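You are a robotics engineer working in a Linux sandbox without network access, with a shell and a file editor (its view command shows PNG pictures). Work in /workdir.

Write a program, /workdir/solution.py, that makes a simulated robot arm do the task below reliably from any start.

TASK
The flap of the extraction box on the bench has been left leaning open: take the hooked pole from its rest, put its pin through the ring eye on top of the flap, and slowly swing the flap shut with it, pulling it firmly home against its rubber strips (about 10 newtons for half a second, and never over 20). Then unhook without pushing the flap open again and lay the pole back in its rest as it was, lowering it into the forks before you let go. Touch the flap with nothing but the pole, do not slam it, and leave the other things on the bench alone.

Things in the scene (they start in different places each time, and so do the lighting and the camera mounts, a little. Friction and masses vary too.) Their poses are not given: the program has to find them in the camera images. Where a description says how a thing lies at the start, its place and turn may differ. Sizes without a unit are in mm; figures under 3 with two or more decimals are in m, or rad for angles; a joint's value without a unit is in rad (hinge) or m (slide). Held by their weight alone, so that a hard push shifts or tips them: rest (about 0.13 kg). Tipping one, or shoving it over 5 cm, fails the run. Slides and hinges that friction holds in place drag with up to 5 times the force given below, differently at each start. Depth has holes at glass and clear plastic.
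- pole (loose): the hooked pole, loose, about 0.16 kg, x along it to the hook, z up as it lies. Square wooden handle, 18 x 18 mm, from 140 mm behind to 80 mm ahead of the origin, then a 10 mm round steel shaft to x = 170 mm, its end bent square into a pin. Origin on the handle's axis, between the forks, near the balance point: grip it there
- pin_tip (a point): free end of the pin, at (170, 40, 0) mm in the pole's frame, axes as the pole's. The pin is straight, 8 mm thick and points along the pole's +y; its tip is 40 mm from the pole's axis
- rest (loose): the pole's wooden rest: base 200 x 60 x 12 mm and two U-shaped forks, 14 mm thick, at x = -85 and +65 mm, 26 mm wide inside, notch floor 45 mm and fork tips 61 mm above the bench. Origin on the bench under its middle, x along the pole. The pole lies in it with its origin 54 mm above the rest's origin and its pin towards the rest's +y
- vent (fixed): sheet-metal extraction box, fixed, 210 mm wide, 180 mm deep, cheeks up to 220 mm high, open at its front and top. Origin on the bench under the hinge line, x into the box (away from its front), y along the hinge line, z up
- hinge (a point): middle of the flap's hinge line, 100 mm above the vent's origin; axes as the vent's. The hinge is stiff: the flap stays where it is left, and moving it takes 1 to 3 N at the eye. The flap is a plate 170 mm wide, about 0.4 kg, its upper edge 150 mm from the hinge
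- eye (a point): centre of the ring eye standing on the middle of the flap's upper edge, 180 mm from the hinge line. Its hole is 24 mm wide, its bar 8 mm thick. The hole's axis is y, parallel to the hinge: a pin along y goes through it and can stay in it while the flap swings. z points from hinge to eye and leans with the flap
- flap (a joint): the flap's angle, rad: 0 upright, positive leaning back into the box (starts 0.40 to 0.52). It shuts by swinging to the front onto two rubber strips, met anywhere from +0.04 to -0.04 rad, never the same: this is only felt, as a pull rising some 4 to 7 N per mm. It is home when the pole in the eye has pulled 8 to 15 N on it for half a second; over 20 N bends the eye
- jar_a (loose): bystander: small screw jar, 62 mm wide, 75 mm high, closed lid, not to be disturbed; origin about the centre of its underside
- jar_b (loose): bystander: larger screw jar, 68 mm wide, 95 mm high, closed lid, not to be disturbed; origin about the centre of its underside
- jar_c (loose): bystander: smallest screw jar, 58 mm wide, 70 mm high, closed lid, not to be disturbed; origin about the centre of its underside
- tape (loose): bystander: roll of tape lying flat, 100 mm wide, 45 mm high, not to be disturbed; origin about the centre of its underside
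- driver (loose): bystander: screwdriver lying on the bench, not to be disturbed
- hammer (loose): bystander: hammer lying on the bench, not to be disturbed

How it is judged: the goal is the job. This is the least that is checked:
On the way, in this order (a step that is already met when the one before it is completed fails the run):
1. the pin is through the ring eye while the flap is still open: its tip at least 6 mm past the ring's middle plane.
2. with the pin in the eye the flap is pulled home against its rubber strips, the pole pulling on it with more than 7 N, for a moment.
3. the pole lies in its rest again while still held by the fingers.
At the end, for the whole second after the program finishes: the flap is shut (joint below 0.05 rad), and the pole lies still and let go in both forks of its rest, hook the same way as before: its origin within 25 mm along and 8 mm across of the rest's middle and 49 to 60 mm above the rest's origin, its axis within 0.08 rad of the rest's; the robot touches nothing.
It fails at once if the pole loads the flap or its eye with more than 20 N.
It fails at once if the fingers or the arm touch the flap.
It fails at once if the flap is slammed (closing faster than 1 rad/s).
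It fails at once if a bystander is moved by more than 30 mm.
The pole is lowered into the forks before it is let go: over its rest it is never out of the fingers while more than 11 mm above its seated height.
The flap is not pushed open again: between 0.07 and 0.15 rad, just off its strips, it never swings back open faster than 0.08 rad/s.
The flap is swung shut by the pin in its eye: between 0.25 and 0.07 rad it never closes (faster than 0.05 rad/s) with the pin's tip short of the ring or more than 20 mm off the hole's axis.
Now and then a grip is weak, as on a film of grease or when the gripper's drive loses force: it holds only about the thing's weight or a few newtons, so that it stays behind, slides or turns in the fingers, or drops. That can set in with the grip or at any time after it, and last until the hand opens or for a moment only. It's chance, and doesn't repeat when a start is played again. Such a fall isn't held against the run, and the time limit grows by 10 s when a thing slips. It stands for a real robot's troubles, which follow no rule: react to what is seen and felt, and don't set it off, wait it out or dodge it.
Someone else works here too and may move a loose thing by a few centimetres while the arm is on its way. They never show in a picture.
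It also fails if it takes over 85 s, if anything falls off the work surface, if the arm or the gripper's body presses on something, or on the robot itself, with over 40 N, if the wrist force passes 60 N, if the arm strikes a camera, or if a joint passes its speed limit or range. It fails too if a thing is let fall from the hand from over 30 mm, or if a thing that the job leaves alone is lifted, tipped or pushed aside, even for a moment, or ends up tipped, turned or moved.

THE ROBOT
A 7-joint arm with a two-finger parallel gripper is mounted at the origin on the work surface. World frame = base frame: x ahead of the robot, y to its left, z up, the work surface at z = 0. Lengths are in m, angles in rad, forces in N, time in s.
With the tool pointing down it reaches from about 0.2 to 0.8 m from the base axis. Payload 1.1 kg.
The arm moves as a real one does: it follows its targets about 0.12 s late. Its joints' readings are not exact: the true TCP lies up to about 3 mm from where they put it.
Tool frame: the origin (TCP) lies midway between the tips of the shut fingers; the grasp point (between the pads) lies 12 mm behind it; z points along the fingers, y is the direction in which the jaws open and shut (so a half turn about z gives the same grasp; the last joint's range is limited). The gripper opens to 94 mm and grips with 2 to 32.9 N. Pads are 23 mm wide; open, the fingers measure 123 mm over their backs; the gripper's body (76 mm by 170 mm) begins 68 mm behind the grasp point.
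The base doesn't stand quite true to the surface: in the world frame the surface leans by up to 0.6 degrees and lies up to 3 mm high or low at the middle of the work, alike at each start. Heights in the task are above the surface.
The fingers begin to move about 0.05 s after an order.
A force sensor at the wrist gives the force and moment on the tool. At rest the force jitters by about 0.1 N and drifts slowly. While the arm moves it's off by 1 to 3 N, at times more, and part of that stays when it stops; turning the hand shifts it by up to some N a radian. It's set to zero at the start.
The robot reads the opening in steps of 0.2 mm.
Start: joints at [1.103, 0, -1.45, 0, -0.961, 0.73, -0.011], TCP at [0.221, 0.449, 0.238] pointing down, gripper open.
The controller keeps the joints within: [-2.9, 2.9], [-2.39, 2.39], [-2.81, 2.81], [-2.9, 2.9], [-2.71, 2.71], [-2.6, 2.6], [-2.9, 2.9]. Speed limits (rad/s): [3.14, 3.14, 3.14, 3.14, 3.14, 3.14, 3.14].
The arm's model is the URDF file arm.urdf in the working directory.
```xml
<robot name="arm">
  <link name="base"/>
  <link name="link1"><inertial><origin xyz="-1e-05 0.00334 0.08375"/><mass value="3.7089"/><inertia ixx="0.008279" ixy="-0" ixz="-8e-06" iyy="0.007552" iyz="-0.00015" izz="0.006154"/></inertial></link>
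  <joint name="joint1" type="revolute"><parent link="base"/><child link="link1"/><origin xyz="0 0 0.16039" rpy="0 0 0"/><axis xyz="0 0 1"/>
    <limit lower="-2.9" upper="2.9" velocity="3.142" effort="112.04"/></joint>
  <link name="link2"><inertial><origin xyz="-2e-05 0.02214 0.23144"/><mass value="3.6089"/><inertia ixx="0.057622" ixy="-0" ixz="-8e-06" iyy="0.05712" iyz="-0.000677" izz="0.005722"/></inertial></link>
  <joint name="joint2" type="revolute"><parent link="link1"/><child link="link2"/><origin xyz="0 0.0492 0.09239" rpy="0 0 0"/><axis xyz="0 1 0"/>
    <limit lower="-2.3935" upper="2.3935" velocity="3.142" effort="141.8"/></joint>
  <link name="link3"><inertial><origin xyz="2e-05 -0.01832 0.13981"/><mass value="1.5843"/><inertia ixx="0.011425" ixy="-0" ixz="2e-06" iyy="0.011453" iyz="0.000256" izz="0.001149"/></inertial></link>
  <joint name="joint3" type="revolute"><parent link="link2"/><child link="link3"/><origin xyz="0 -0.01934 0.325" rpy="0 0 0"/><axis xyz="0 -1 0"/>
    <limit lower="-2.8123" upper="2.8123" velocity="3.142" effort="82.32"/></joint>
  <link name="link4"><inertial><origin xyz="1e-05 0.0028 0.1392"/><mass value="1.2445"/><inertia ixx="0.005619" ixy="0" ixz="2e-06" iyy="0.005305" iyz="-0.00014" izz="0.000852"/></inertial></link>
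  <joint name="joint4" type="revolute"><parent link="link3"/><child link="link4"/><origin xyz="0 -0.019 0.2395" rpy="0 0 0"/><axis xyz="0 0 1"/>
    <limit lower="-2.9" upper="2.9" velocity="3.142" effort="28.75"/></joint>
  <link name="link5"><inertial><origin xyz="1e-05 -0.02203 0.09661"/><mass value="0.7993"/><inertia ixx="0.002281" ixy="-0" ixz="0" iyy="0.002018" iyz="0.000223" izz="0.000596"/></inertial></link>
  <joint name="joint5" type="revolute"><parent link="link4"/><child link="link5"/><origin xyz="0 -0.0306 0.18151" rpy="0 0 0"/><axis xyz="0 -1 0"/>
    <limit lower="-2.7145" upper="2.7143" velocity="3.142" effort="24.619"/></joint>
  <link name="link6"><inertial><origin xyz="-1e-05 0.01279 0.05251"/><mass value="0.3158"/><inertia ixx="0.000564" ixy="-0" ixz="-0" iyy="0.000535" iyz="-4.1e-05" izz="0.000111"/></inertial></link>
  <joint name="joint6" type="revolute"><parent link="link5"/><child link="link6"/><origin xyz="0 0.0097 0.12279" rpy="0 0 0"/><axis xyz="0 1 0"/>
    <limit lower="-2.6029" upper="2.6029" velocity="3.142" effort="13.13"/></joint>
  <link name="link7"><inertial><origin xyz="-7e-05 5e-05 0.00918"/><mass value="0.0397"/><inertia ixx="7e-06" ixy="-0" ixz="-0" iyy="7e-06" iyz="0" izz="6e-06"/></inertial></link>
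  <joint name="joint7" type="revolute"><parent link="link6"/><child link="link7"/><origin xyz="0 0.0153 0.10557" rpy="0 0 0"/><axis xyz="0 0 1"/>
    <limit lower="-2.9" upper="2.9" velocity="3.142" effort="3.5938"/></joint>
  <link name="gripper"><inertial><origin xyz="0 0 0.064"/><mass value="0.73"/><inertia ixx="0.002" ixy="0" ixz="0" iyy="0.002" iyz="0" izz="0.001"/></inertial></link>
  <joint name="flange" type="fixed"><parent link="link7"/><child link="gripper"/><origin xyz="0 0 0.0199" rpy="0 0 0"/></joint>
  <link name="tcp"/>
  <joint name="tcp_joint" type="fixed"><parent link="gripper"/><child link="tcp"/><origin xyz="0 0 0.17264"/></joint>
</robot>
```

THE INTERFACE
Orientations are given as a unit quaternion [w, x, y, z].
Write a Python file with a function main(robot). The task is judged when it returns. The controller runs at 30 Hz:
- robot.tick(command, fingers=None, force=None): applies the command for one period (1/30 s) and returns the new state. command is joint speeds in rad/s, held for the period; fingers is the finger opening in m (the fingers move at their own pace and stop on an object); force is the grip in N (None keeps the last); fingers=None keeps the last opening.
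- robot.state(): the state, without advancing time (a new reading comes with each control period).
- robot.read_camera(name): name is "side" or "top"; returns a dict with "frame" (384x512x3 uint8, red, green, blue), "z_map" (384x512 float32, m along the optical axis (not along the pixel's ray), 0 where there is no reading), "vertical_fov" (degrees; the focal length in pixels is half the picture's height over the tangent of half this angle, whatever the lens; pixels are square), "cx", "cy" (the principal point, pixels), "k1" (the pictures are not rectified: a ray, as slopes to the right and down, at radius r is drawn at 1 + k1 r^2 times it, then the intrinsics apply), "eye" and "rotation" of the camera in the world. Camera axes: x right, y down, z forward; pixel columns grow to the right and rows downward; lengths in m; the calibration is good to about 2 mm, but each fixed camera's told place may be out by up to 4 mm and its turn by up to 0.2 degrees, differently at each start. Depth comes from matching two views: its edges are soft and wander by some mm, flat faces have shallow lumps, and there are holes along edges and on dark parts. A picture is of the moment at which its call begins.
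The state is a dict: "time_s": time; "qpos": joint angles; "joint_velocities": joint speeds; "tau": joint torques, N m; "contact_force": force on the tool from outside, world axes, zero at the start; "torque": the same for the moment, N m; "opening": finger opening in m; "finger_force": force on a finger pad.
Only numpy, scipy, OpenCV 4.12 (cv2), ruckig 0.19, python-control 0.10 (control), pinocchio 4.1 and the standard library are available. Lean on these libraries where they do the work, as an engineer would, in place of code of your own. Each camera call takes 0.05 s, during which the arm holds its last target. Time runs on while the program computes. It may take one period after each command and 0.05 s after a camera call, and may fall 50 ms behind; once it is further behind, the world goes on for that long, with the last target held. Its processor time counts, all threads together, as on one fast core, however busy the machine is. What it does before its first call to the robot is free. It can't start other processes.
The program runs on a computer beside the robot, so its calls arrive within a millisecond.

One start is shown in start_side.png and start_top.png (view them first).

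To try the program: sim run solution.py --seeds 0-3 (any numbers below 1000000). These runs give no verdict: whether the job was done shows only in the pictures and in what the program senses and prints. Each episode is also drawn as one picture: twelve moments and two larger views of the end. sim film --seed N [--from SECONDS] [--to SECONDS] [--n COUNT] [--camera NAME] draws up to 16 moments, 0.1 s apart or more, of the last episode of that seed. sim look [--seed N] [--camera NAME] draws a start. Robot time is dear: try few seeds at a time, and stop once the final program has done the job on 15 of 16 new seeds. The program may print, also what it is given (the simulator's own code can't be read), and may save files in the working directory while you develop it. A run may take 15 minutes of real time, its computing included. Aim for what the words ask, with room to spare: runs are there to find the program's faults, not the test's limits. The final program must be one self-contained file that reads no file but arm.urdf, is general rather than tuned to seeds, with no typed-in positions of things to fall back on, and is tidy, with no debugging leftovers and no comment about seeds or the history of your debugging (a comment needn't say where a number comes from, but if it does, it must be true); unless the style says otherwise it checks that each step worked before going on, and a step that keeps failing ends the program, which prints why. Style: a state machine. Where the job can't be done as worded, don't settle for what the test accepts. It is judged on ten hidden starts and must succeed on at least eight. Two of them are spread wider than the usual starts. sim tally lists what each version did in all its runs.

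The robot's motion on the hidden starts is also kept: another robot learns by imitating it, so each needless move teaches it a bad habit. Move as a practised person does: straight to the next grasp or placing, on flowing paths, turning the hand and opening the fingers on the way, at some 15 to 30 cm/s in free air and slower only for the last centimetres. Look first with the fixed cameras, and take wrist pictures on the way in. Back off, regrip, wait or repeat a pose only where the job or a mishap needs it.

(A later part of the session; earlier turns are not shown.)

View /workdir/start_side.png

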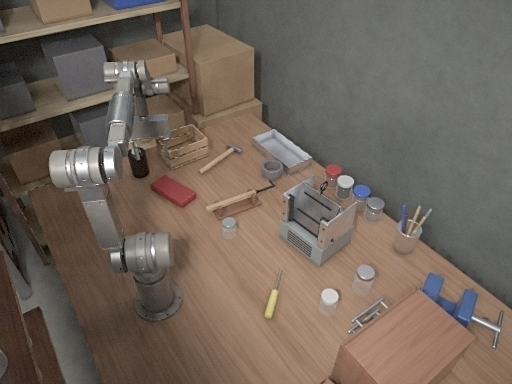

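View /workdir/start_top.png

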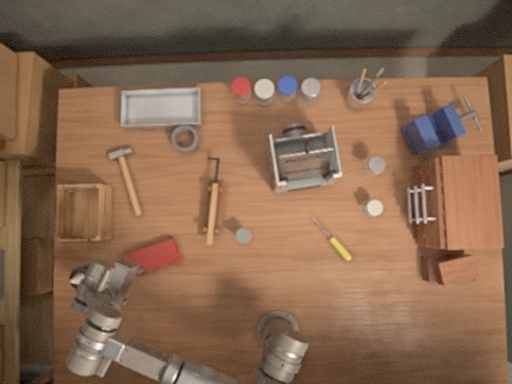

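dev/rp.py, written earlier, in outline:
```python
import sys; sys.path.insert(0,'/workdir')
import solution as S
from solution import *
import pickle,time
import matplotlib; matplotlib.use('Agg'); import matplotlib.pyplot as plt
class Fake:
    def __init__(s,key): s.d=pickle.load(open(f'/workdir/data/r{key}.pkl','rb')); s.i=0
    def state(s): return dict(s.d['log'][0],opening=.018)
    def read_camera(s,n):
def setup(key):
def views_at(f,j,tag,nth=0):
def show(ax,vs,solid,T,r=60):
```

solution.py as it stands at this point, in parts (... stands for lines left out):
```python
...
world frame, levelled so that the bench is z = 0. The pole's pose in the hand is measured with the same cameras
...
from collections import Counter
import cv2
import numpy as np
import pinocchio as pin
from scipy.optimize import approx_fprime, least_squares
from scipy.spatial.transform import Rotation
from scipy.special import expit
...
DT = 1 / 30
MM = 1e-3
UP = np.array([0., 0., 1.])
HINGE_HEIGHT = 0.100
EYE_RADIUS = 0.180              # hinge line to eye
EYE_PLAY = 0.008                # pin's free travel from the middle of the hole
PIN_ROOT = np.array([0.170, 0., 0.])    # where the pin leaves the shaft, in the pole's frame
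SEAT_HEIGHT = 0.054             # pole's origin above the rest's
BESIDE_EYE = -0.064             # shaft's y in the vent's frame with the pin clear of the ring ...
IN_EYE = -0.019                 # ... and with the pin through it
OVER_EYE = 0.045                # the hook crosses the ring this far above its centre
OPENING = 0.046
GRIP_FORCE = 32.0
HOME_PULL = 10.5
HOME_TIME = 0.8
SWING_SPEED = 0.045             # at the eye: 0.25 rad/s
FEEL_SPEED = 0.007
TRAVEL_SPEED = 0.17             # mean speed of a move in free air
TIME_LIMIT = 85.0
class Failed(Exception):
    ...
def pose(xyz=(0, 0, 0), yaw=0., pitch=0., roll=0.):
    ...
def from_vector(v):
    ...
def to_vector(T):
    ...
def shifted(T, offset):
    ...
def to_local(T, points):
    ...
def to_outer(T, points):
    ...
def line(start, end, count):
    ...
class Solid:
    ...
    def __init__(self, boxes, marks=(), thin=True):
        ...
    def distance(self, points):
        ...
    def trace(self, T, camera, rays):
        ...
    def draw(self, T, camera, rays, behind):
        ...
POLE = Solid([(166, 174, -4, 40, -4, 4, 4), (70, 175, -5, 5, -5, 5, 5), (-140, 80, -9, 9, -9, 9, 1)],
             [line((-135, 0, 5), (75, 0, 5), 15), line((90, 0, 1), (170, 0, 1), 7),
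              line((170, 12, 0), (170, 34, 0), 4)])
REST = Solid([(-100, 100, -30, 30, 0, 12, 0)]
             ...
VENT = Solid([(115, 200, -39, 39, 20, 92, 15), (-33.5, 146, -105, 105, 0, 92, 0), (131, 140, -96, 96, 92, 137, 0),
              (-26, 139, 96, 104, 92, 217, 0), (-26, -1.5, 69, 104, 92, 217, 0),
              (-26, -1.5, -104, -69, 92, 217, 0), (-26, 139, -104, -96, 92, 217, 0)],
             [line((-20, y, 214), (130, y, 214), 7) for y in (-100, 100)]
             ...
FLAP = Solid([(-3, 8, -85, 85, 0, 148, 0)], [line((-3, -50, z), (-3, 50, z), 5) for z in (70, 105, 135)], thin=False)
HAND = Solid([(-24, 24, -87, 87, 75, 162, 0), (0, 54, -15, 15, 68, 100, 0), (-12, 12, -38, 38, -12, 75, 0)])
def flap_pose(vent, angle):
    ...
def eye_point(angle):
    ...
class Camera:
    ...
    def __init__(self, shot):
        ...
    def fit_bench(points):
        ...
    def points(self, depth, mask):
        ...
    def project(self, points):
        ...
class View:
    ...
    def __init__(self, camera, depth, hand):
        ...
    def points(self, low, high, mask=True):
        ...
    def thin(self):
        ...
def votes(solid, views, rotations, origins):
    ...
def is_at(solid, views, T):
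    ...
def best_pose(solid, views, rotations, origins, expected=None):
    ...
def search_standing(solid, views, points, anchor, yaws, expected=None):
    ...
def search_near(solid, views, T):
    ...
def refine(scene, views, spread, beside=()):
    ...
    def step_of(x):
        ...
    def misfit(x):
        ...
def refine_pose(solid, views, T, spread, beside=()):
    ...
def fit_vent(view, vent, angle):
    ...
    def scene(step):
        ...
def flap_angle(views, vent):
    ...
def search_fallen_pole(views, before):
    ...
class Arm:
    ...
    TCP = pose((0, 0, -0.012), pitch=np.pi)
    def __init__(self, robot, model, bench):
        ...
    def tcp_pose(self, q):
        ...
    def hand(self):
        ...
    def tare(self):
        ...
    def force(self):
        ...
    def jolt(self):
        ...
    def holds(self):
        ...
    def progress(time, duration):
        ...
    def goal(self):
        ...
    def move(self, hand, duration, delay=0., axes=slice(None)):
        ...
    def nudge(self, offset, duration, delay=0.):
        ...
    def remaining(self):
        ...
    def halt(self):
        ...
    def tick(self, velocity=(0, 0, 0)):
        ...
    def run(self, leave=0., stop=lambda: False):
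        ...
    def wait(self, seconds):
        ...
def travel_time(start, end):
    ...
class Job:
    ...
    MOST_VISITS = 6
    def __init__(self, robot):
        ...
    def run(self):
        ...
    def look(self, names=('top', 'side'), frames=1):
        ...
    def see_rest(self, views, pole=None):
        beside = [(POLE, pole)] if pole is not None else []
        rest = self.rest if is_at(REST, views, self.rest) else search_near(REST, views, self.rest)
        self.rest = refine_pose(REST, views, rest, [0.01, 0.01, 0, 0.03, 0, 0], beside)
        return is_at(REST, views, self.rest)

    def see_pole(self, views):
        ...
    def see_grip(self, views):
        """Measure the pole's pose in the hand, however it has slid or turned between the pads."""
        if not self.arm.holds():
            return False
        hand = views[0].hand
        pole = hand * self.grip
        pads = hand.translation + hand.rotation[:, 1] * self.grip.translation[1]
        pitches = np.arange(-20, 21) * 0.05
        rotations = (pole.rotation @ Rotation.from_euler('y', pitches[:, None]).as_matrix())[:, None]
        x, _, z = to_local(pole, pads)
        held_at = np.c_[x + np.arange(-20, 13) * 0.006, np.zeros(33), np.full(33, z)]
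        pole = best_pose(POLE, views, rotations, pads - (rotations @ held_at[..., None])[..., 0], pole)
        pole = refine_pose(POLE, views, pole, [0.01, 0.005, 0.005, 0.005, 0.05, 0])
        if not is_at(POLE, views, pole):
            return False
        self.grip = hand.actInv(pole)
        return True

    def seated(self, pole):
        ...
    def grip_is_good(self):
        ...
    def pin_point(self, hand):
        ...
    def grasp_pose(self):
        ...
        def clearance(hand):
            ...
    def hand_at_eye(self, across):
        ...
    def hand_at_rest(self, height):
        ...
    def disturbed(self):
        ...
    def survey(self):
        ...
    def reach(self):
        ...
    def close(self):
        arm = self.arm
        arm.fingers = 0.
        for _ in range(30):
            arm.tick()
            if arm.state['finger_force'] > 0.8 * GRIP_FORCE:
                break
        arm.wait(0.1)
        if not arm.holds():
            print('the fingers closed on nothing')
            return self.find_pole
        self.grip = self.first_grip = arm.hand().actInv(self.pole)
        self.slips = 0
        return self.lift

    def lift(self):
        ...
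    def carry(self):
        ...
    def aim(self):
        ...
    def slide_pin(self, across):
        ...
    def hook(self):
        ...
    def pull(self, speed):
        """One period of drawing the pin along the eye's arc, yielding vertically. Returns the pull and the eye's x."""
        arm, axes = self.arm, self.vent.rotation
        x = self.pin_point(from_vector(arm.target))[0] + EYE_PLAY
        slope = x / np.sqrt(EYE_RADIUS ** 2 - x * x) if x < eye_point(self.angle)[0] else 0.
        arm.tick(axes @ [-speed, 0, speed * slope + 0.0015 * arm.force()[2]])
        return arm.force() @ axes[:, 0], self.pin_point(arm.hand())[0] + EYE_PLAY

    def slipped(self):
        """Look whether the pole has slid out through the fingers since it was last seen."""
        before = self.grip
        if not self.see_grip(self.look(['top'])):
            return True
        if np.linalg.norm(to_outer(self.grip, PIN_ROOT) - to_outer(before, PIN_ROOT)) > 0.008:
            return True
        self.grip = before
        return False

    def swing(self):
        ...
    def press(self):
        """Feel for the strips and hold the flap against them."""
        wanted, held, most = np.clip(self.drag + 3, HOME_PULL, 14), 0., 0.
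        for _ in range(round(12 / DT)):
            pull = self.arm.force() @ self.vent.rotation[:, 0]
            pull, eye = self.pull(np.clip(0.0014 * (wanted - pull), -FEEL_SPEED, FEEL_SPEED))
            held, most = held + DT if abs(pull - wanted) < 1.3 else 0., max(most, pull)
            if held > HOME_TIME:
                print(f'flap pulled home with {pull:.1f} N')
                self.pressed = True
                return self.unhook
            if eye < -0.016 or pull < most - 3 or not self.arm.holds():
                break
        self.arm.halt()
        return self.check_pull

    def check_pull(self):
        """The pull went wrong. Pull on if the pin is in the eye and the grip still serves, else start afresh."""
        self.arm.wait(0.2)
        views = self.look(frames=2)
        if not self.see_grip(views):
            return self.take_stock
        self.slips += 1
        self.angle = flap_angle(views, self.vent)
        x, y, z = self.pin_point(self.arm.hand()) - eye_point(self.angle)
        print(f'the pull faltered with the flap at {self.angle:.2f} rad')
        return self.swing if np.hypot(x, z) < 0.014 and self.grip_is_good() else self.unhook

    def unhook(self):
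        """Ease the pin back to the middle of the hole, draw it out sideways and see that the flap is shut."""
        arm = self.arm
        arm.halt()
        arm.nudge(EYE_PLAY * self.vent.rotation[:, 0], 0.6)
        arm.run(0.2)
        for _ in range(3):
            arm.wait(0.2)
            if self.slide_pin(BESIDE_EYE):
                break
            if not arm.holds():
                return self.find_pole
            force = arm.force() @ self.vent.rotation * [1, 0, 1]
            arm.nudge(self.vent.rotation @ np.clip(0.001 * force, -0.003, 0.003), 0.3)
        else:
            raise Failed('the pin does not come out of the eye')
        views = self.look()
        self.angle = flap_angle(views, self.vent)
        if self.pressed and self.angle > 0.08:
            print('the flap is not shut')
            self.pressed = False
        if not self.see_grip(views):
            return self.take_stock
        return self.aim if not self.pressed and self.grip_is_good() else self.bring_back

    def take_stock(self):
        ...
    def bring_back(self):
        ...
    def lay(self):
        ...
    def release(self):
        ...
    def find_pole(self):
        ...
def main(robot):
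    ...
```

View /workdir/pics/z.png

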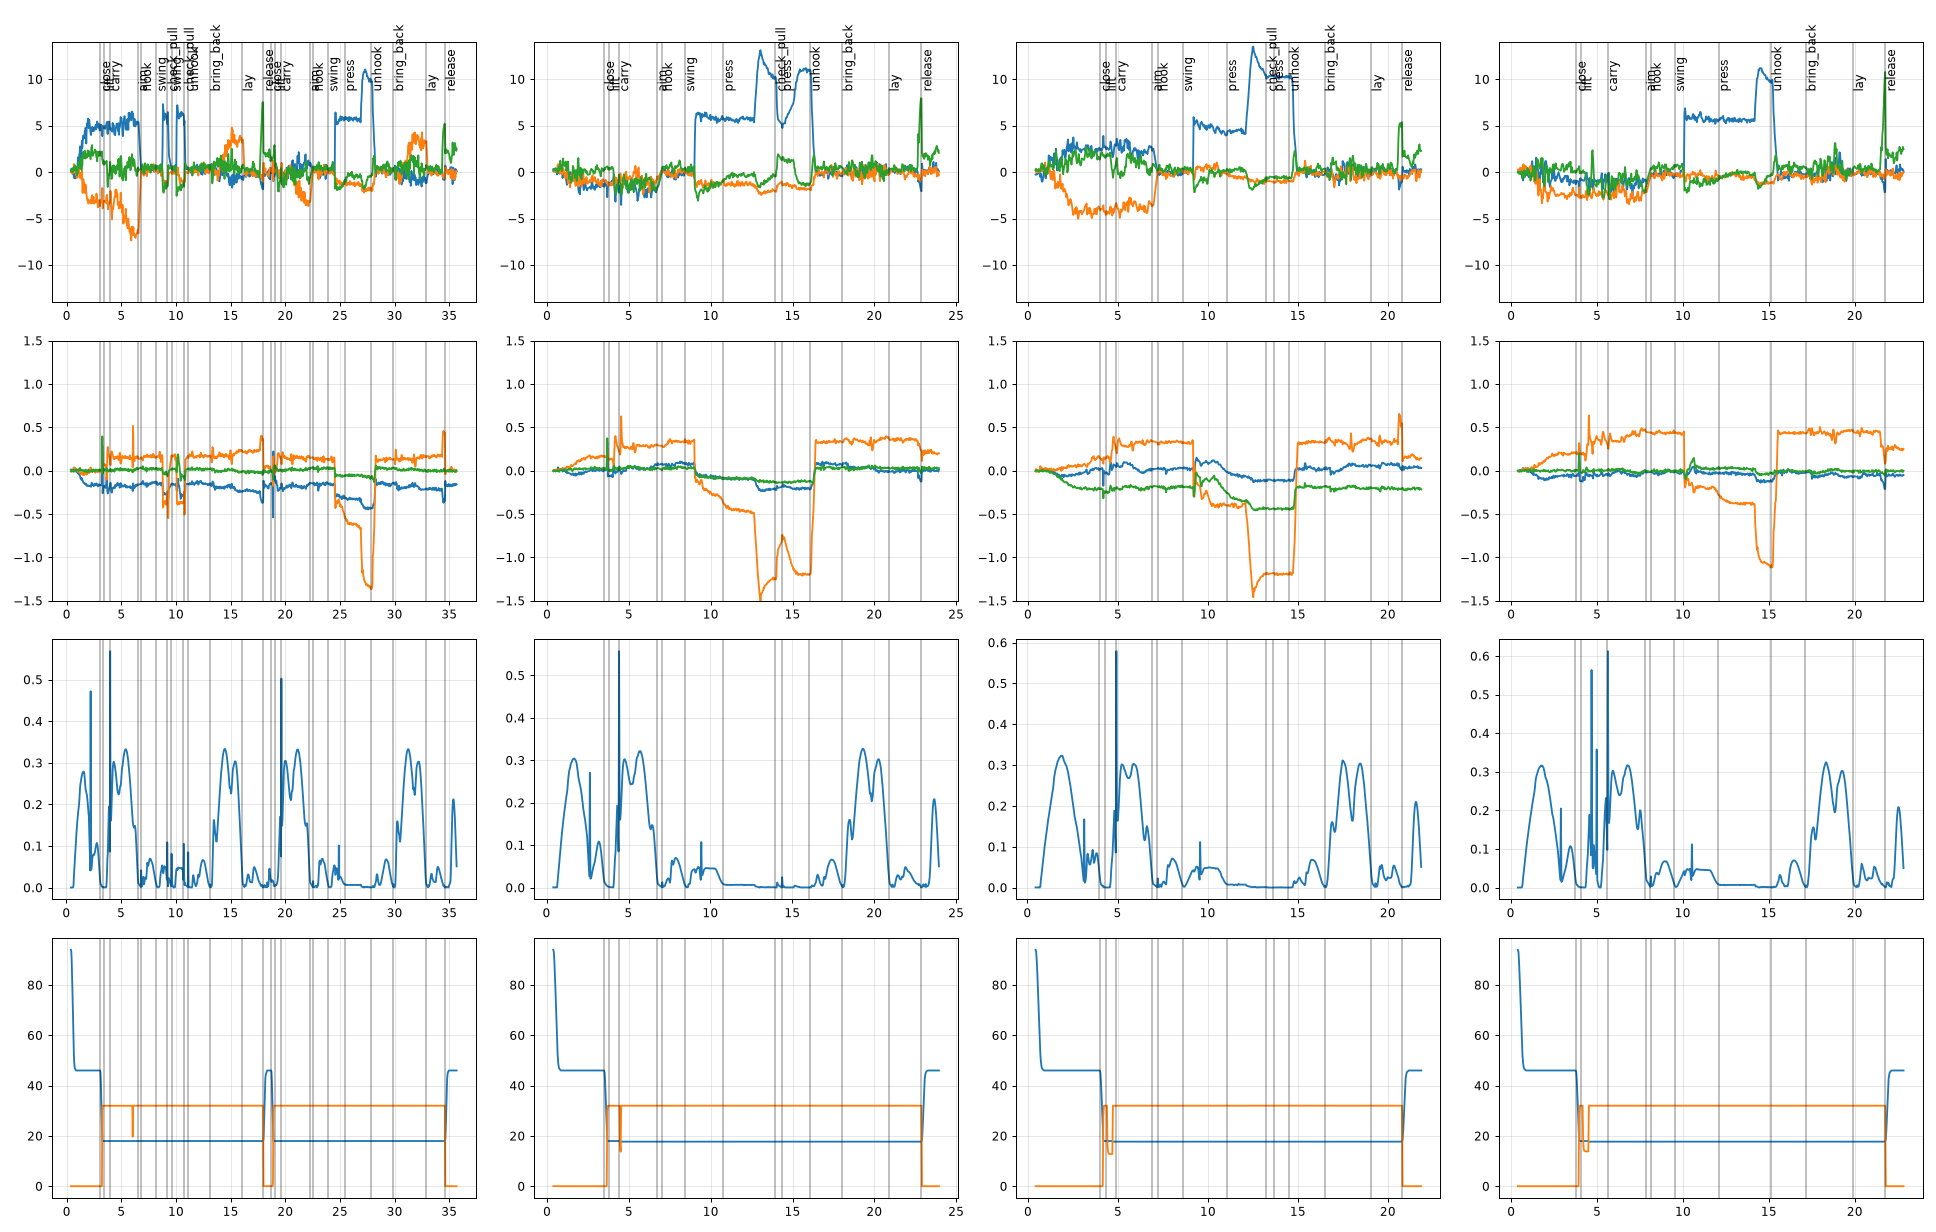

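```bash
cd /workdir; cat > dev/g.py <<'E'
from rp import *
for key in('3742_461','3721_384','3715_503','3614_463','3760_661'):
    f,j=setup(key); print(key)
    for tag in('aim','swing','unhook','lay'):
        vs=views_at(f,j,tag); out=[]
        for sub in([vs,vs[:1],vs[1:]] if len(vs)>1 else [vs]):
            j.grip=j.first_grip; o=[]
            for k in range(4): j.see_grip(sub); o.append(to_vector(j.first_grip.actInv(j.grip))[[0,2,4]]*1e3)
            out.append(f'{o[0]}->{o[-1]}')
        print('  ',tag,*out)
L=f.d['log']
for l in L:
    if 5.4<l['time_s']<5.9: print(round(l['time_s'],3),l['h'][2]*1000//.1/10,l['x'][2]*1000//.1/10)
E
OMP_NUM_THREADS=1 python3 dev/g.py
```

```text
3742_461
   aim [ 0.2 -3.4 42.8]->[-0.2 -3.1 43.9] [ 0.3 -2.9 64.9]->[ 0.3 -2.8 65.4] [ 1.4 -3.5 52.1]->[ 1.6 -3.6 53.1]
   swing [ 1.2 -4.  97.6]->[ 0.9 -3.9 97.1]
   unhook [-0.8 -2.8 78.7]->[-0.8 -3.  78.4] [ -0.6  -3.4 111.8]->[ -0.6  -3.4 111.9] [ 0.4 -1.7 87.1]->[ 0.4 -1.7 86.6]
   lay [-1.3 -2.1 98. ]->[-1.2 -2.3 97.8] [  0.2   0.9 133.8]->[  0.2   0.9 133.5] [ -0.   -4.3 101.6]->[ -0.2  -4.3 100.5]
3721_384
   aim [-0.8 -5.3 77.3]->[-0.8 -5.4 76.9] [-1.1 -2.3 91.1]->[-1.3 -2.2 88.4] [-0.  -4.9 72. ]->[-0.1 -4.9 71.8]
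   swing [ -1.7  -2.4 103.1]->[ -1.7  -2.4 104. ]
   unhook [-1.4 -6.3 98.6]->[-1.4 -6.3 98.3] [-3.  -3.5 85.1]->[-3.2 -3.8 79.7] [  0.4  -5.6 110.8]->[  0.4  -5.6 111.5]
   lay [-0.7 -3.6 93.6]->[-0.7 -3.7 94. ] [  0.5   2.2 143.6]->[  0.7   2.6 148.9] [ 0.6 -3.5 91. ]->[ 0.1 -3.9 98.7]
3715_503
   aim [ -2.7  -3.9 171.2]->[ -2.9  -3.8 171.2] [ -4.2  -1.  176.3]->[ -4.2  -1.  176.3] [  1.5  -4.  181.6]->[  1.4  -4.1 182.5]
   swing [ -5.3   1.1 218.2]->[ -5.2   1.2 221.7]
   unhook [ -1.9  -3.6 198.4]->[ -1.   -3.8 217.4] [ -4.   -4.8 176.5]->[ -3.9  -4.1 184.6] [  0.8  -3.2 200.3]->[  1.7  -4.8 205.7]
   lay [ -3.7  -0.5 204.8]->[ -3.6  -0.5 206.1] [ -1.8   5.4 278.6]->[ -1.8   5.5 278.8] [  1.3   0.9 162.4]->[  2.    3.9 130.4]
3614_463
   aim [ 1.1 -5.1 92.9]->[ 1.1 -5.  93.2] [ 0.9 -3.3 94.3]->[ 0.9 -3.3 95.2] [ 0.3 -4.2 91.2]->[ 0.3 -4.2 90.4]
   swing [ -0.2  -3.4 112.5]->[ -0.2  -3.4 112.5]
   unhook [  1.4  -5.1 108. ]->[  1.4  -4.9 109. ] [  0.8  -4.2 137.3]->[  0.9  -4.4 139.2] [  2.9  -4.4 122.3]->[  3.3  -5.  117.1]
   lay [ -1.2  -3.2 108.1]->[ -1.2  -3.1 108.4] [  2.3   9.7 218.8]->[  4.6  16.1 271.5] [  0.5  -4.6 124.2]->[  0.5  -4.6 123.9]
3760_661
   aim [ 4.1 -4.1  1. ]->[ 4.  -4.1  1. ] [ 3.8 -1.7 -4.5]->[ 3.9 -1.7 -3. ] [ 1.5 -2.6  4.1]->[ 1.6 -2.6  4.1]
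   swing [-1.1 -2.   4.8]->[-1.1 -2.   5.7]
   unhook [ 1.2 -2.9 -4.4]->[ 0.8 -2.5 -8.1] [-0.5 -1.1 -6.9]->[-0.5 -1.1 -6.9] [ 0.8 -0.8 -2.7]->[ 1.1 -0.7 -3.5]
   lay [-1.7  0.3  2. ]->[-1.8  0.3  2.4] [  0.9  15.  142.4]->[  9.3  46.1 351.8] [-0.4 -0.1 13.3]->[ 0.4 -0.4 20.6]
5.425 308.2 304.8
5.458 309.0 304.8
5.492 309.4 304.8
5.525 309.6 304.8
5.558 309.8 304.8
5.592 309.9 304.8
5.625 309.9 304.8
5.658 309.9 304.8
5.692 309.9 304.8
5.725 309.9 304.8
5.758 309.8 304.8
5.792 309.9 304.8
5.825 309.9 304.8
5.858 309.9 304.8
5.892 309.9 304.8
```

```bash
cd /workdir; python3 -c "
import pickle
L=pickle.load(open('data/r3760_661.pkl','rb'))['log']
for l in L:
    if 4.05<l['time_s']<4.75: print(round(l['time_s'],3),l['tag'],round(l['h'][2]*1000,1),round(l['x'][2]*1000,1),l['joint_velocities'][2].round(3))
"
python3 - <<'E'
s=open('/workdir/solution.py').read()
def R(a,b):
    global s
    assert s.count(a)==1,a
    s=s.replace(a,b)
R("""        beside = [(POLE, pole)] if pole is not None else []
        rest = self.rest if is_at(REST, views, self.rest) else search_near(REST, views, self.rest)
        self.rest = refine_pose(REST, views, rest, [0.01, 0.01, 0, 0.03, 0, 0], beside)
""","""        \"\"\"Find the rest at or near its last place. With the pole over it, its turn is kept unless it has moved.\"\"\"
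        beside = [(POLE, pole)] if pole is not None else []
        moved = not is_at(REST, views, self.rest)
        rest = search_near(REST, views, self.rest) if moved else self.rest
        self.rest = refine_pose(REST, views, rest, [0.01, 0.01, 0, 0.03 if moved or not beside else 0, 0, 0], beside)
""")
R("pole, [0.01, 0.005, 0.005, 0.005, 0.05, 0])","pole, [0.01, 0.005, 0.005, 0, 0.05, 0], [(REST, self.rest)])")
R("""        self.grip = self.first_grip = arm.hand().actInv(self.pole)
""","""        x, _, z, _, pitch, _ = to_vector(arm.hand().actInv(self.pole))
        self.grip = self.first_grip = pose((x, 0, z), pitch=pitch)      # the pads centre and square the handle
""")
R("""        slope = x / np.sqrt(EYE_RADIUS ** 2 - x * x) if x < eye_point(self.angle)[0] else 0.
""","""        taut = self.pin_point(arm.hand())[0] + EYE_PLAY < eye_point(self.angle)[0]
        slope = x / np.sqrt(EYE_RADIUS ** 2 - x * x) if taut else 0.
""")
R("""        if np.linalg.norm(to_outer(self.grip, PIN_ROOT) - to_outer(before, PIN_ROOT)) > 0.008:
""","""        if abs(before.actInv(self.grip).translation[0]) > 0.007:
""")
R("""        for _ in range(round(12 / DT)):
            pull = self.arm.force() @ self.vent.rotation[:, 0]
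            pull, eye = self.pull(np.clip(0.0014 * (wanted - pull), -FEEL_SPEED, FEEL_SPEED))
            held, most = held + DT if abs(pull - wanted) < 1.3 else 0., max(most, pull)
""","""        pulls = [self.arm.force() @ self.vent.rotation[:, 0]] * 4
        for _ in range(round(12 / DT)):
            coming = pulls[-1] + 1.5 * (pulls[-1] - pulls[-4])      # what the pull will be when the arm has caught up
            pull, eye = self.pull(np.clip(0.0013 * (wanted - coming), -FEEL_SPEED, FEEL_SPEED))
            pulls.append(pull)
            held = held + DT if abs(pull - wanted) < 1.3 else 0.
""")
R("wanted, held, most = np.clip(self.drag + 3, HOME_PULL, 14), 0., 0.","wanted, held = np.clip(self.drag + 3, HOME_PULL, 14), 0.")
R("if eye < -0.016 or pull < most - 3 or","if eye < -0.019 or pull < min(max(pulls), wanted) - 3 or")
R("""        self.angle = flap_angle(views, self.vent)
        if self.pressed and""","""        self.angle = flap_angle(views, self.vent)
        self.see_rest(views)
        if self.pressed and""")
open('/workdir/solution.py','w').write(s)
E
python3 dev/mk.py; sim run dev/run.py --seeds 8-15 | grep -v -e drawn -e bring_back -e printed
```

```text
4.075 lift 55.4 75.5 0.065
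4.108 lift 56.7 80.9 0.12
4.142 lift 59.5 86.8 0.17
4.175 lift 63.7 93.4 0.212
4.208 lift 69.2 100.6 0.247
4.242 lift 75.5 108.3 0.275
4.325 carry 82.5 116.4 0.234
4.358 carry 100.6 125.0 0.213
4.392 carry 106.4 134.0 0.236
4.425 carry 111.7 143.3 0.283
4.458 carry 117.4 152.9 0.335
4.492 carry 124.1 162.6 0.387
4.525 carry 132.0 172.5 0.43
4.558 carry 140.8 182.4 0.463
4.592 carry 150.3 192.3 0.486
4.625 carry 160.1 202.1 0.506
4.658 carry 170.1 211.7 0.518
4.692 carry 180.1 221.2 0.525
4.725 carry 190.0 230.3 0.528
seed 8: ran (22.49 s, 0.16 s of it while the program computed)
  peaks (forces smoothed over 0.04 s; joint_speed as a share of its limit): {'wrist_N': 10.79, 'joint_speed': 0.37}
      0.4 survey vent [553.6 -17.1 141.8] 0.429 pole [499.1 210.4  54.  -97.6] in rest [-5.8  0.8 54.   0. ]
      3.6 reach pole [ 498.5  212.2   53.5 -117.5    0.     0. ]
      7.0 aim dgrip [ 1.7 -2.4 -0.1  0.   0.1] flap 0.429 F [-0.3 -0.1 -0. ]
      8.4 hook maxF 1.0 drag 0.0 pin [ 75.3 -19.1 264.9] F [0.  0.1 0.3]
     10.7 swing maxF 6.7 drag 5.6 pin [  4.  -20.1 278.7] F [ 5.6  0.9 -0.6]
    flap pulled home with 9.9 N
     13.5 press maxF 10.6 drag 5.6 pin [ -4.5 -19.8 278.1] F [ 9.9  0.5 -0.1]
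     15.5 unhook dgrip [ 1.3 -1.9  0.8  0.   9. ] flap 0.028 F [-0.3  0.2  0.2]
     20.0 lay dgrip [ 0.1 -2.7  2.2  0.   0.6] flap 0.028 F [-1.9  0.9  7.5] in rest [ 1.1  1.7 55.7 -0.4]
    done: the flap is shut and the pole is back in its rest
     21.2 release rest [ 505.1  208.4 -123.8] in rest [ 2.9  2.3 53.5 -6.3]
    log 3751_610 min finger force 31.8
seed 9: ran (22.28 s, 0.22 s of it while the program computed)
  peaks (forces smoothed over 0.04 s; joint_speed as a share of its limit): {'wrist_N': 13.03, 'joint_speed': 0.48}
      0.4 survey vent [541.1 -45.7 144.8] 0.417 pole [ 385.1  251.4   54.  -197.5] in rest [ 6.  -0.1 54.   0. ]
      3.1 reach pole [ 385.4  251.7   54.1 -200.7    0.     0. ]
      6.8 aim dgrip [  5.5   5.4  -3.1   0.  -14.9] flap 0.417 F [-0.3 -0.   0.2]
      8.2 hook maxF 1.4 drag 0.0 pin [ 73.4 -19.2 265.9] F [-0.6 -0.3  0.4]
     10.4 swing maxF 7.2 drag 5.5 pin [  3.9 -20.2 279.2] F [ 5.5  0.5 -0.7]
    flap pulled home with 9.8 N
     12.8 press maxF 10.8 drag 5.5 pin [ -5.5 -20.  278.8] F [ 9.8 -0.1 -0. ]
     14.8 unhook dgrip [ 4.1  5.3 -2.3  0.  -5.8] flap 0.018 F [-0.4 -0.7  0.4]
     19.7 lay dgrip [ 0.6  2.7  0.3  0.  -6.4] flap 0.018 F [-3.3  0.  12.8] in rest [ 1.2  1.8 54.3  1.5]
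    done: the flap is shut and the pole is back in its rest
     20.9 release rest [ 379.   254.4 -216.6] in rest [-1.3  2.3 53.9 -3.1]
    log 3885_398 min finger force 32.0
seed 10: ran (24.32 s, 0.19 s of it while the program computed)
  peaks (forces smoothed over 0.04 s; joint_speed as a share of its limit): {'wrist_N': 10.64, 'joint_speed': 0.37}
      0.4 survey vent [ 586.4 -208.  -171.4] 0.460 pole [394.3 248.7  54.  123.2] in rest [ 7.   0.1 54.   0. ]
      3.2 reach pole [393.6 249.   53.7 117.   -0.    0. ]
      7.4 aim dgrip [ 2.   2.4 -0.3  0.  15.7] flap 0.460 F [ 0.  -0.2  0.1]
      8.8 hook maxF 1.5 drag 0.0 pin [ 80.5 -19.1 262.6] F [-0.3  0.1  0.3]
     11.1 swing maxF 7.3 drag 5.4 pin [  4.  -18.9 277.8] F [ 5.6  1.  -0.4]
    flap pulled home with 10.1 N
     14.7 press maxF 10.4 drag 5.4 pin [-10.3 -19.1 277.8] F [10.1  1.3 -0.5]
     16.7 unhook dgrip [ 0.3  2.3 -0.8  0.   9.3] flap -0.002 F [-0.1  0.1  0.3]
     21.8 lay dgrip [0.4 2.9 0.4 0.  8.3] flap -0.002 F [-1.6 -0.8  7.4] in rest [ 0.8  0.6 54.   0.1]
    done: the flap is shut and the pole is back in its rest
     23.0 release rest [387.2 248.3 115.7] in rest [ 0.5  1.3 53.7  3. ]
    log 3712_401 min finger force 31.9
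seed 11: ran (25.26 s, 0.16 s of it while the program computed)
  peaks (forces smoothed over 0.04 s; joint_speed as a share of its limit): {'wrist_N': 10.97, 'joint_speed': 0.39}
      0.4 survey vent [ 496.3 -190.2 -235. ] 0.526 pole [410.2 153.8  54.  169.1] in rest [-5.1  0.6 54.   0. ]
      3.5 reach pole [410.8 154.3  53.3 168.5  -0.    0. ]
      7.2 aim dgrip [ 0.3  1.1 -1.2  0.  62.1] flap 0.526 F [-0.2  0.2  1. ]
    the pin met the ring
      8.1 hook maxF 7.4 drag 0.0 pin [ 92.  -64.3 247.2] F [ 0.2 -0.4 -1.6]
      8.4 aim dgrip [ 0.4  1.3 -0.3  0.  45.7] flap 0.518 F [ 0.3 -0.2 -0.1]
      9.8 hook maxF 1.2 drag 0.0 pin [ 89.5 -19.1 257.7] F [-0.3  0.4  0.1]
     12.4 swing maxF 7.4 drag 5.7 pin [  3.9 -20.3 278.6] F [ 5.7  0.5 -0.2]
    flap pulled home with 10.6 N
     16.0 press maxF 10.8 drag 5.7 pin [-13.4 -20.4 278.5] F [10.6  0.2 -0. ]
     18.0 unhook dgrip [-1.   1.1  0.5  0.  32.9] flap -0.019 F [-0.3 -0.1 -0. ]
     22.8 lay dgrip [-0.9  2.6 -0.2  0.  47.1] flap -0.019 F [-0.9 -0.4  6.7] in rest [ 1.3  0.1 53.8 -0. ]
    done: the flap is shut and the pole is back in its rest
     24.0 release rest [415.1 153.9 173.3] in rest [ 1.9 -0.4 53.6 10.5]
    log 3875_472 min finger force 32.0
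seed 12: ran (25.22 s, 0.15 s of it while the program computed)
  peaks (forces smoothed over 0.04 s; joint_speed as a share of its limit): {'wrist_N': 10.67, 'joint_speed': 0.38}
      0.3 survey vent [ 565.8  -83.3 -160.5] 0.522 pole [ 377.4  268.2   54.  -140.3] in rest [-4.9  0.1 54.   0. ]
      3.0 reach pole [ 376.7  268.9   53.9 -141.7    0.     0. ]
      6.8 aim dgrip [ 3.3  5.  -0.7  0.  -2.4] flap 0.522 F [-0.1 -0.1  0.2]
      8.2 hook maxF 1.4 drag 0.0 pin [ 90.2 -18.9 257.2] F [0.3 0.2 0.4]
     10.8 swing maxF 4.9 drag 3.3 pin [  3.9 -19.  278.1] F [ 3.3 -0.2  0.5]
    flap pulled home with 10.3 N
     14.2 press maxF 10.6 drag 3.3 pin [-10.3 -18.9 279.7] F [10.3  0.8 -0.7]
     16.2 unhook dgrip [ 2.   4.9 -0.2  0.  11.9] flap -0.002 F [0.  0.1 0.6]
    the pole did not go into the forks
     20.5 lay dgrip [ 0.3  3.7  0.7 -0.  51.7] flap -0.002 F [1.5 0.  5.3] in rest [ 2.3  3.8 65.8  0.1]
     22.7 lay dgrip [-1.3  3.6  1.7 -0.  45.7] flap -0.002 F [-2.1 -0.8  7.4] in rest [ 0.9  1.1 55.4  0.1]
    done: the flap is shut and the pole is back in its rest
     23.9 release rest [ 381.8  269.3 -165.9] in rest [ 0.9  1.7 53.8 -5.7]
    log 3843_595 min finger force 32.0
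seed 13: ran (23.46 s, 0.16 s of it while the program computed)
  peaks (forces smoothed over 0.04 s; joint_speed as a share of its limit): {'wrist_N': 11.02, 'joint_speed': 0.32}
      0.4 survey vent [ 539.9   -7.5 -115.9] 0.527 pole [ 420.2  269.9   54.  -147.4] in rest [-2.1 -0.1 54.   0. ]
      3.1 reach pole [ 420.6  270.1   53.6 -141.6    0.     0. ]
      6.6 aim dgrip [ 1.3  1.6 -0.5  0.   2.1] flap 0.527 F [ 0.  -0.1  0.2]
      8.0 hook maxF 1.0 drag 0.0 pin [ 90.3 -19.  256.5] F [-0.2 -0.1  0.1]
     10.7 swing maxF 7.6 drag 5.8 pin [  3.8 -19.  278.9] F [ 5.8 -0.3 -0.5]
    flap pulled home with 9.8 N
     14.3 press maxF 10.7 drag 5.8 pin [-13.5 -18.9 278.5] F [ 9.8 -0.1  0. ]
     16.3 unhook dgrip [ 0.9  1.2 -0.1  0.  11.8] flap -0.009 F [ 0.  -0.4 -0.2]
     21.0 lay dgrip [0.5 0.  1.  0.  5.5] flap -0.009 F [-1.8 -0.3  7.9] in rest [ 0.9  1.1 54.5 -0. ]
    done: the flap is shut and the pole is back in its rest
     22.2 release rest [ 423.3  269.8 -147.1] in rest [ 0.7  0.8 53.2 -0.4]
    log 3992_558 min finger force 31.9
seed 14: ran (23.53 s, 0.17 s of it while the program computed)
  peaks (forces smoothed over 0.04 s; joint_speed as a share of its limit): {'wrist_N': 10.67, 'joint_speed': 0.43}
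      0.4 survey vent [ 512.6 -166.2  185.4] 0.471 pole [384.  225.3  54.  156.9] in rest [ 6.6 -0.6 54.   0. ]
      3.2 reach pole [383.7 225.7  53.7 154.8  -0.    0. ]
      7.2 aim dgrip [ 2.8  0.3  1.1  0.  -0.9] flap 0.471 F [-0.2  0.2  0.4]
      8.6 hook maxF 1.5 drag 0.0 pin [ 82.  -19.4 261.6] F [0.4 0.1 0.3]
     11.0 swing maxF 7.6 drag 6.2 pin [  3.9 -20.7 279.1] F [6.3 0.9 0.6]
    flap pulled home with 10.5 N
     13.9 press maxF 10.7 drag 6.2 pin [ -7.3 -20.6 280.4] F [10.5  0.1 -0.3]
     15.9 unhook dgrip [ 4.1 -0.6 -0.6  0.  10.5] flap 0.018 F [0.  0.  0.7]
     21.0 lay dgrip [-0.7  2.1  0.2  0.   0.4] flap 0.018 F [-2.2  0.1  8. ] in rest [ 1.2  0.8 53.8 -0.6]
    done: the flap is shut and the pole is back in its rest
     22.2 release rest [377.  224.6 164.7] in rest [ 1.1  0.3 53.8 -4.7]
    log 4045_594 min finger force 32.0
seed 15: ran (23.11 s, 0.14 s of it while the program computed)
  peaks (forces smoothed over 0.04 s; joint_speed as a share of its limit): {'wrist_N': 10.49, 'joint_speed': 0.27}
      0.3 survey vent [ 612.9  -50.4 -219.6] 0.466 pole [416.9 192.2  54.  111.3] in rest [10.8 -1.  54.   0. ]
      3.4 reach pole [417.3 193.6  54.2  99.1  -0.    0. ]
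      6.8 aim dgrip [ 2.   0.7 -0.5  0.  -2.2] flap 0.466 F [0.  0.1 0.3]
      8.2 hook maxF 1.1 drag 0.0 pin [ 80.6 -19.  261.3] F [-0.1 -0.   0.8]
     10.6 swing maxF 7.0 drag 5.7 pin [  3.7 -18.8 280.7] F [5.7 0.2 0. ]
    flap pulled home with 10.1 N
     14.0 press maxF 10.2 drag 5.7 pin [-10.1 -18.7 281.2] F [10.1  0.3 -0.8]
     16.0 unhook dgrip [ 0.9  0.6 -0.1  0.  11.5] flap 0.003 F [-0.1  0.1  0.2]
     20.6 lay dgrip [ 0.7  1.5 -1.3  0.  10.8] flap 0.003 F [-1.1 -0.6  7.3] in rest [ 1.2  0.3 52.8 -0.2]
    done: the flap is shut and the pole is back in its rest
     21.8 release rest [405.6 192.1 111.8] in rest [ 0.1  0.3 53.6 -6.4]
    log 4036_345 min finger force 32.0
8 run
```

```bash
cd /workdir; cat > dev/tr.py <<'E'
import pickle,sys,numpy as np
np.set_printoptions(suppress=True,precision=2,linewidth=200)
L=pickle.load(open(f'data/r{sys.argv[1]}.pkl','rb'))['log']
for l in L[::int(sys.argv[4]) if len(sys.argv)>4 else 1]:
    if float(sys.argv[2])<l['time_s']<float(sys.argv[3]): print(f"{l['time_s']:.2f}",l['tag'],np.round(l['h'][:5]*1e3,1),np.round((l['x']-l['h'])[:3]*1e3,1),l['contact_force']-l['zero'],l['torque'],round(l['opening']*1e3,1),round(l['finger_force'],1))
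E
python3 dev/tr.py 3875_472 6.3 8.2 2; echo; python3 dev/tr.py 3843_595 18.8 20.6 2;  OMP_NUM_THREADS=1 python3 dev/rp.py 3875_472:aim:0 3843_595:lay:0
```

View /workdir/pics/z.png

```text
6.34 carry [ 405.4 -174.   304.9 -165.1 -305.7] [ -0.1 -32.9  -6.9] [-2.35  0.44 -3.15] [ 0.03  0.3  -0.04] 18.0 32.0
6.41 carry [ 405.4 -187.7  304.4 -179.4 -306.1] [ -0.2 -28.3 -10.8] [-2.58  1.48 -2.33] [ 0.01  0.28 -0.05] 18.0 32.0
6.47 carry [ 405.3 -199.3  302.4 -191.6 -305.9] [ -0.2 -23.7 -15.3] [-3.42  1.87 -2.74] [ 0.02  0.28 -0.05] 18.0 32.0
6.54 carry [ 404.7 -208.6  298.6 -201.6 -303.7] [  0.4 -19.5 -19.1] [-3.12  2.22 -2.95] [ 0.08  0.36 -0.02] 18.0 32.0
6.61 carry [ 406.5 -217.8  295.6 -210.3 -310.6] [ -1.5 -13.6 -23.8] [-2.6   1.8  -1.48] [-0.    0.23 -0.06] 18.0 32.0
6.67 carry [ 407.6 -225.1  289.3 -218.3 -314.3] [ -2.6  -8.1 -24.3] [-2.4   1.45 -2.8 ] [ 0.02  0.28 -0.05] 18.0 32.0
6.74 carry [ 406.7 -229.4  279.7 -224.8 -310.5] [ -1.8  -4.6 -19.7] [-2.21  2.34 -2.5 ] [ 0.06  0.33 -0.06] 18.0 32.0
6.81 carry [ 405.7 -231.8  270.4 -229.5 -306. ] [ -0.8  -2.4 -13.1] [-2.22  2.78 -3.65] [ 0.04  0.33 -0.02] 18.0 32.0
6.88 carry [ 405.1 -233.   263.6 -232.2 -303.4] [-0.1 -1.2 -7.1] [-2.65  2.43 -3.07] [ 0.07  0.33 -0.03] 18.0 32.0
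6.94 aim [ 404.9 -233.5  259.8 -233.5 -302.5] [ 0.1 -0.6 -3.3] [-3.71  3.18  0.7 ] [0.14 0.14 0.06] 18.0 32.0
7.01 aim [ 405.4 -233.9  259.  -233.7 -304.4] [-0.4 -0.2 -2.5] [-3.15  2.7  -0.49] [0.12 0.17 0.03] 18.0 32.0
7.28 hook [ 405.7 -234.3  258.8 -233.8 -306. ] [-0.8  0.2 -2.2] [-1.07  1.49  2.88] [0.27 0.   0.15] 18.0 32.0
7.34 hook [ 405.8 -234.4  258.7 -233.9 -306.3] [-0.9  0.1 -1.8] [-1.69  1.47  4.17] [ 0.19 -0.02  0.11] 18.0 32.0
7.41 hook [ 406.1 -234.7  258.1 -233.9 -308. ] [-1.   0.3 -0.8] [-2.66  1.17  5.52] [ 0.16 -0.07  0.11] 18.0 32.0
7.47 hook [ 406.2 -235.   256.7 -234.6 -311.4] [-0.1  0.2  1.5] [-2.59  1.28  5.77] [ 0.18 -0.08  0.12] 18.0 32.0
7.54 hook [ 406.1 -234.9  256.1 -235.6 -313.2] [-0.   0.1  2. ] [-3.32  1.54  6.03] [0.25 0.03 0.15] 18.0 32.0
7.61 hook [ 406.1 -235.   256.2 -235.7 -313.5] [-0.1 -0.   2. ] [-2.25  1.15  4.32] [0.2  0.   0.11] 18.0 32.0
7.67 hook [ 406.4 -235.2  256.3 -235.7 -314.6] [-0.4  0.1  1.9] [-1.61  1.26  3.9 ] [0.21 0.03 0.14] 18.0 32.0
7.74 hook [ 406.4 -235.2  256.3 -235.5 -314.8] [-0.5 -0.1  1.9] [-1.16  1.36  3.78] [0.25 0.01 0.15] 18.0 32.0
7.81 hook [ 406.4 -235.3  256.3 -235.3 -314.9] [-0.5 -0.2  1.9] [0.13 1.04 2.02] [ 0.25 -0.03  0.15] 18.0 32.0
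7.88 hook [ 406.4 -235.4  256.6 -235.5 -315.6] [-0.5 -0.1  1.6] [ 0.58 -0.57 -0.74] [0.09 0.18 0.02] 18.0 32.0
7.94 hook [ 406.1 -235.5  256.9 -235.9 -316. ] [-0.3 -0.   1.3] [ 0.2  -0.47 -1.68] [ 0.09  0.31 -0.03] 18.0 32.0
8.11 aim [ 406.1 -235.7  257.2 -236.2 -316.7] [-0.2  0.2  0.9] [ 0.36 -0.45 -1.6 ] [ 0.08  0.32 -0.02] 18.0 32.0
8.18 aim [ 406.  -235.8  258.2 -235.5 -318.6] [-0.1  0.2 -0. ] [ 0.68 -0.74 -1.57] [ 0.08  0.32 -0.03] 18.0 32.0

18.82 bring_back [ 381.7  266.   133.3 -174.5 -309.2] [ -1.7  -1.7 -32.3] [-0.03  0.69  1.  ] [-0.02  0.41 -0.03] 18.0 32.0
18.88 bring_back [ 381.8  266.   119.7 -174.5 -310.2] [ -1.8  -1.7 -26.2] [ 0.45 -0.01  0.44] [ 0.01  0.37 -0.02] 18.0 32.0
18.95 bring_back [ 382.   265.8  108.1 -172.9 -311.9] [ -1.9  -1.5 -19.5] [1.   0.48 0.03] [-0.    0.4  -0.04] 18.0 32.0
19.02 bring_back [ 381.5  265.3   98.8 -171.1 -312.4] [ -1.5  -1.  -12.8] [-0.11 -0.06 -0.13] [-0.01  0.38 -0.03] 18.0 32.0
19.08 bring_back [ 381.   264.9   92.4 -169.5 -312.5] [-1.  -0.7 -7.3] [-0.3   0.19 -0.03] [ 0.    0.4  -0.04] 18.0 32.0
19.15 bring_back [ 380.7  264.9   88.8 -168.4 -313. ] [-0.7 -0.6 -3.8] [-0.03  0.39  0.25] [-0.01  0.4  -0.04] 18.0 32.0
19.22 lay [ 380.7  265.    87.4 -167.7 -313.7] [-0.7 -0.7 -2.3] [0.17 0.56 0.56] [-0.01  0.38 -0.04] 18.0 32.0
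19.38 lay [ 380.9  265.2   87.  -167.4 -314.5] [-0.8 -0.9 -2. ] [0.3  0.1  0.39] [-0.01  0.38 -0.02] 18.0 32.0
19.45 lay [ 380.8  265.2   86.6 -166.8 -314.9] [-0.5 -0.7 -1.6] [0.18 0.14 0.37] [-0.02  0.38 -0.04] 18.0 32.0
19.52 lay [ 380.8  265.1   86.6 -166.8 -314.9] [ 0.  -0.3 -1.5] [ 0.11 -0.01  0.37] [-0.02  0.37 -0.03] 18.0 32.0
19.58 lay [ 380.7  265.1   86.  -166.4 -314.4] [ 0.7  0.1 -1. ] [ 0.01 -0.16  0.06] [-0.01  0.37 -0.04] 18.0 32.0
19.65 lay [ 380.5  264.9   84.6 -160.8 -312.8] [ 1.5  0.7 -1. ] [ 0.57 -0.81  0.63] [-0.03  0.33 -0.04] 18.0 32.0
19.72 lay [ 379.7  265.    82.6 -156.  -308.9] [ 2.5  0.7 -1.2] [-0.   -0.34  0.08] [ 0.02  0.41 -0.02] 18.0 32.0
19.78 lay [ 379.3  265.8   81.1 -156.4 -303.7] [ 2.9 -0.1 -1.9] [ 0.08 -0.43  0.05] [ 0.03  0.37 -0.01] 18.0 32.0
19.85 lay [ 380.   266.2   79.9 -158.2 -301.6] [ 2.2 -0.5 -3. ] [ 0.41 -0.07  0.05] [-0.    0.34 -0.02] 18.0 32.0
19.92 lay [ 380.5  265.9   78.5 -159.7 -300.4] [ 1.7 -0.2 -4. ] [ 0.03 -0.24 -0.23] [-0.02  0.4  -0.03] 18.0 32.0
19.98 lay [ 381.6  266.3   77.4 -160.5 -301. ] [ 0.6 -0.6 -5.2] [ 0.26 -0.09  0.07] [ 0.01  0.34 -0.03] 18.0 32.0
20.05 lay [ 382.8  267.2   76.5 -162.2 -302.5] [-0.6 -1.5 -6.6] [0.11 0.12 0.55] [-0.01  0.36 -0.04] 18.0 32.0
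20.12 lay [ 383.8  268.1   75.5 -164.4 -303.6] [-1.6 -2.3 -8. ] [-0.33 -0.18  0.41] [-0.01  0.35 -0.03] 18.0 32.0
20.18 lay [ 384.7  268.9   74.3 -166.2 -304.6] [-2.5 -3.2 -9. ] [0.68 0.02 0.59] [ 0.    0.33 -0.02] 18.0 32.0
20.25 lay [ 384.5  268.9   71.7 -167.1 -303.9] [-2.3 -3.1 -8.8] [ 1.32 -0.61  3.77] [ 0.03  0.39 -0.08] 18.0 32.0
20.32 lay [ 384.3  268.8   68.9 -168.  -303.4] [-1.6 -2.4 -5.7] [ 2.38 -0.97  5.66] [-0.05  0.2  -0.01] 18.0 32.0
20.38 lay [ 384.2  269.    66.8 -168.5 -303. ] [ 0.  -0.1  2.1] [ 1.03 -0.07  5.33] [ 0.09  0.32 -0.07] 18.0 32.0
20.55 bring_back [ 384.   268.7   65.9 -168.3 -301.9] [0.2 0.1 3.1] [0.28 0.13 0.89] [ 0.04  0.39 -0.04] 18.0 32.0
[array([69.2,  0. ]), array([61.5,  0. ])]
True 0.020752429962158203
[-0.7  1.1 -2.   0.  64.4  0. ]
[array([38.5,  0. ]), array([57.7,  7.7])]
True 0.017608642578125
[-1.8  3.3  1.   0.   0.6  0. ]
```

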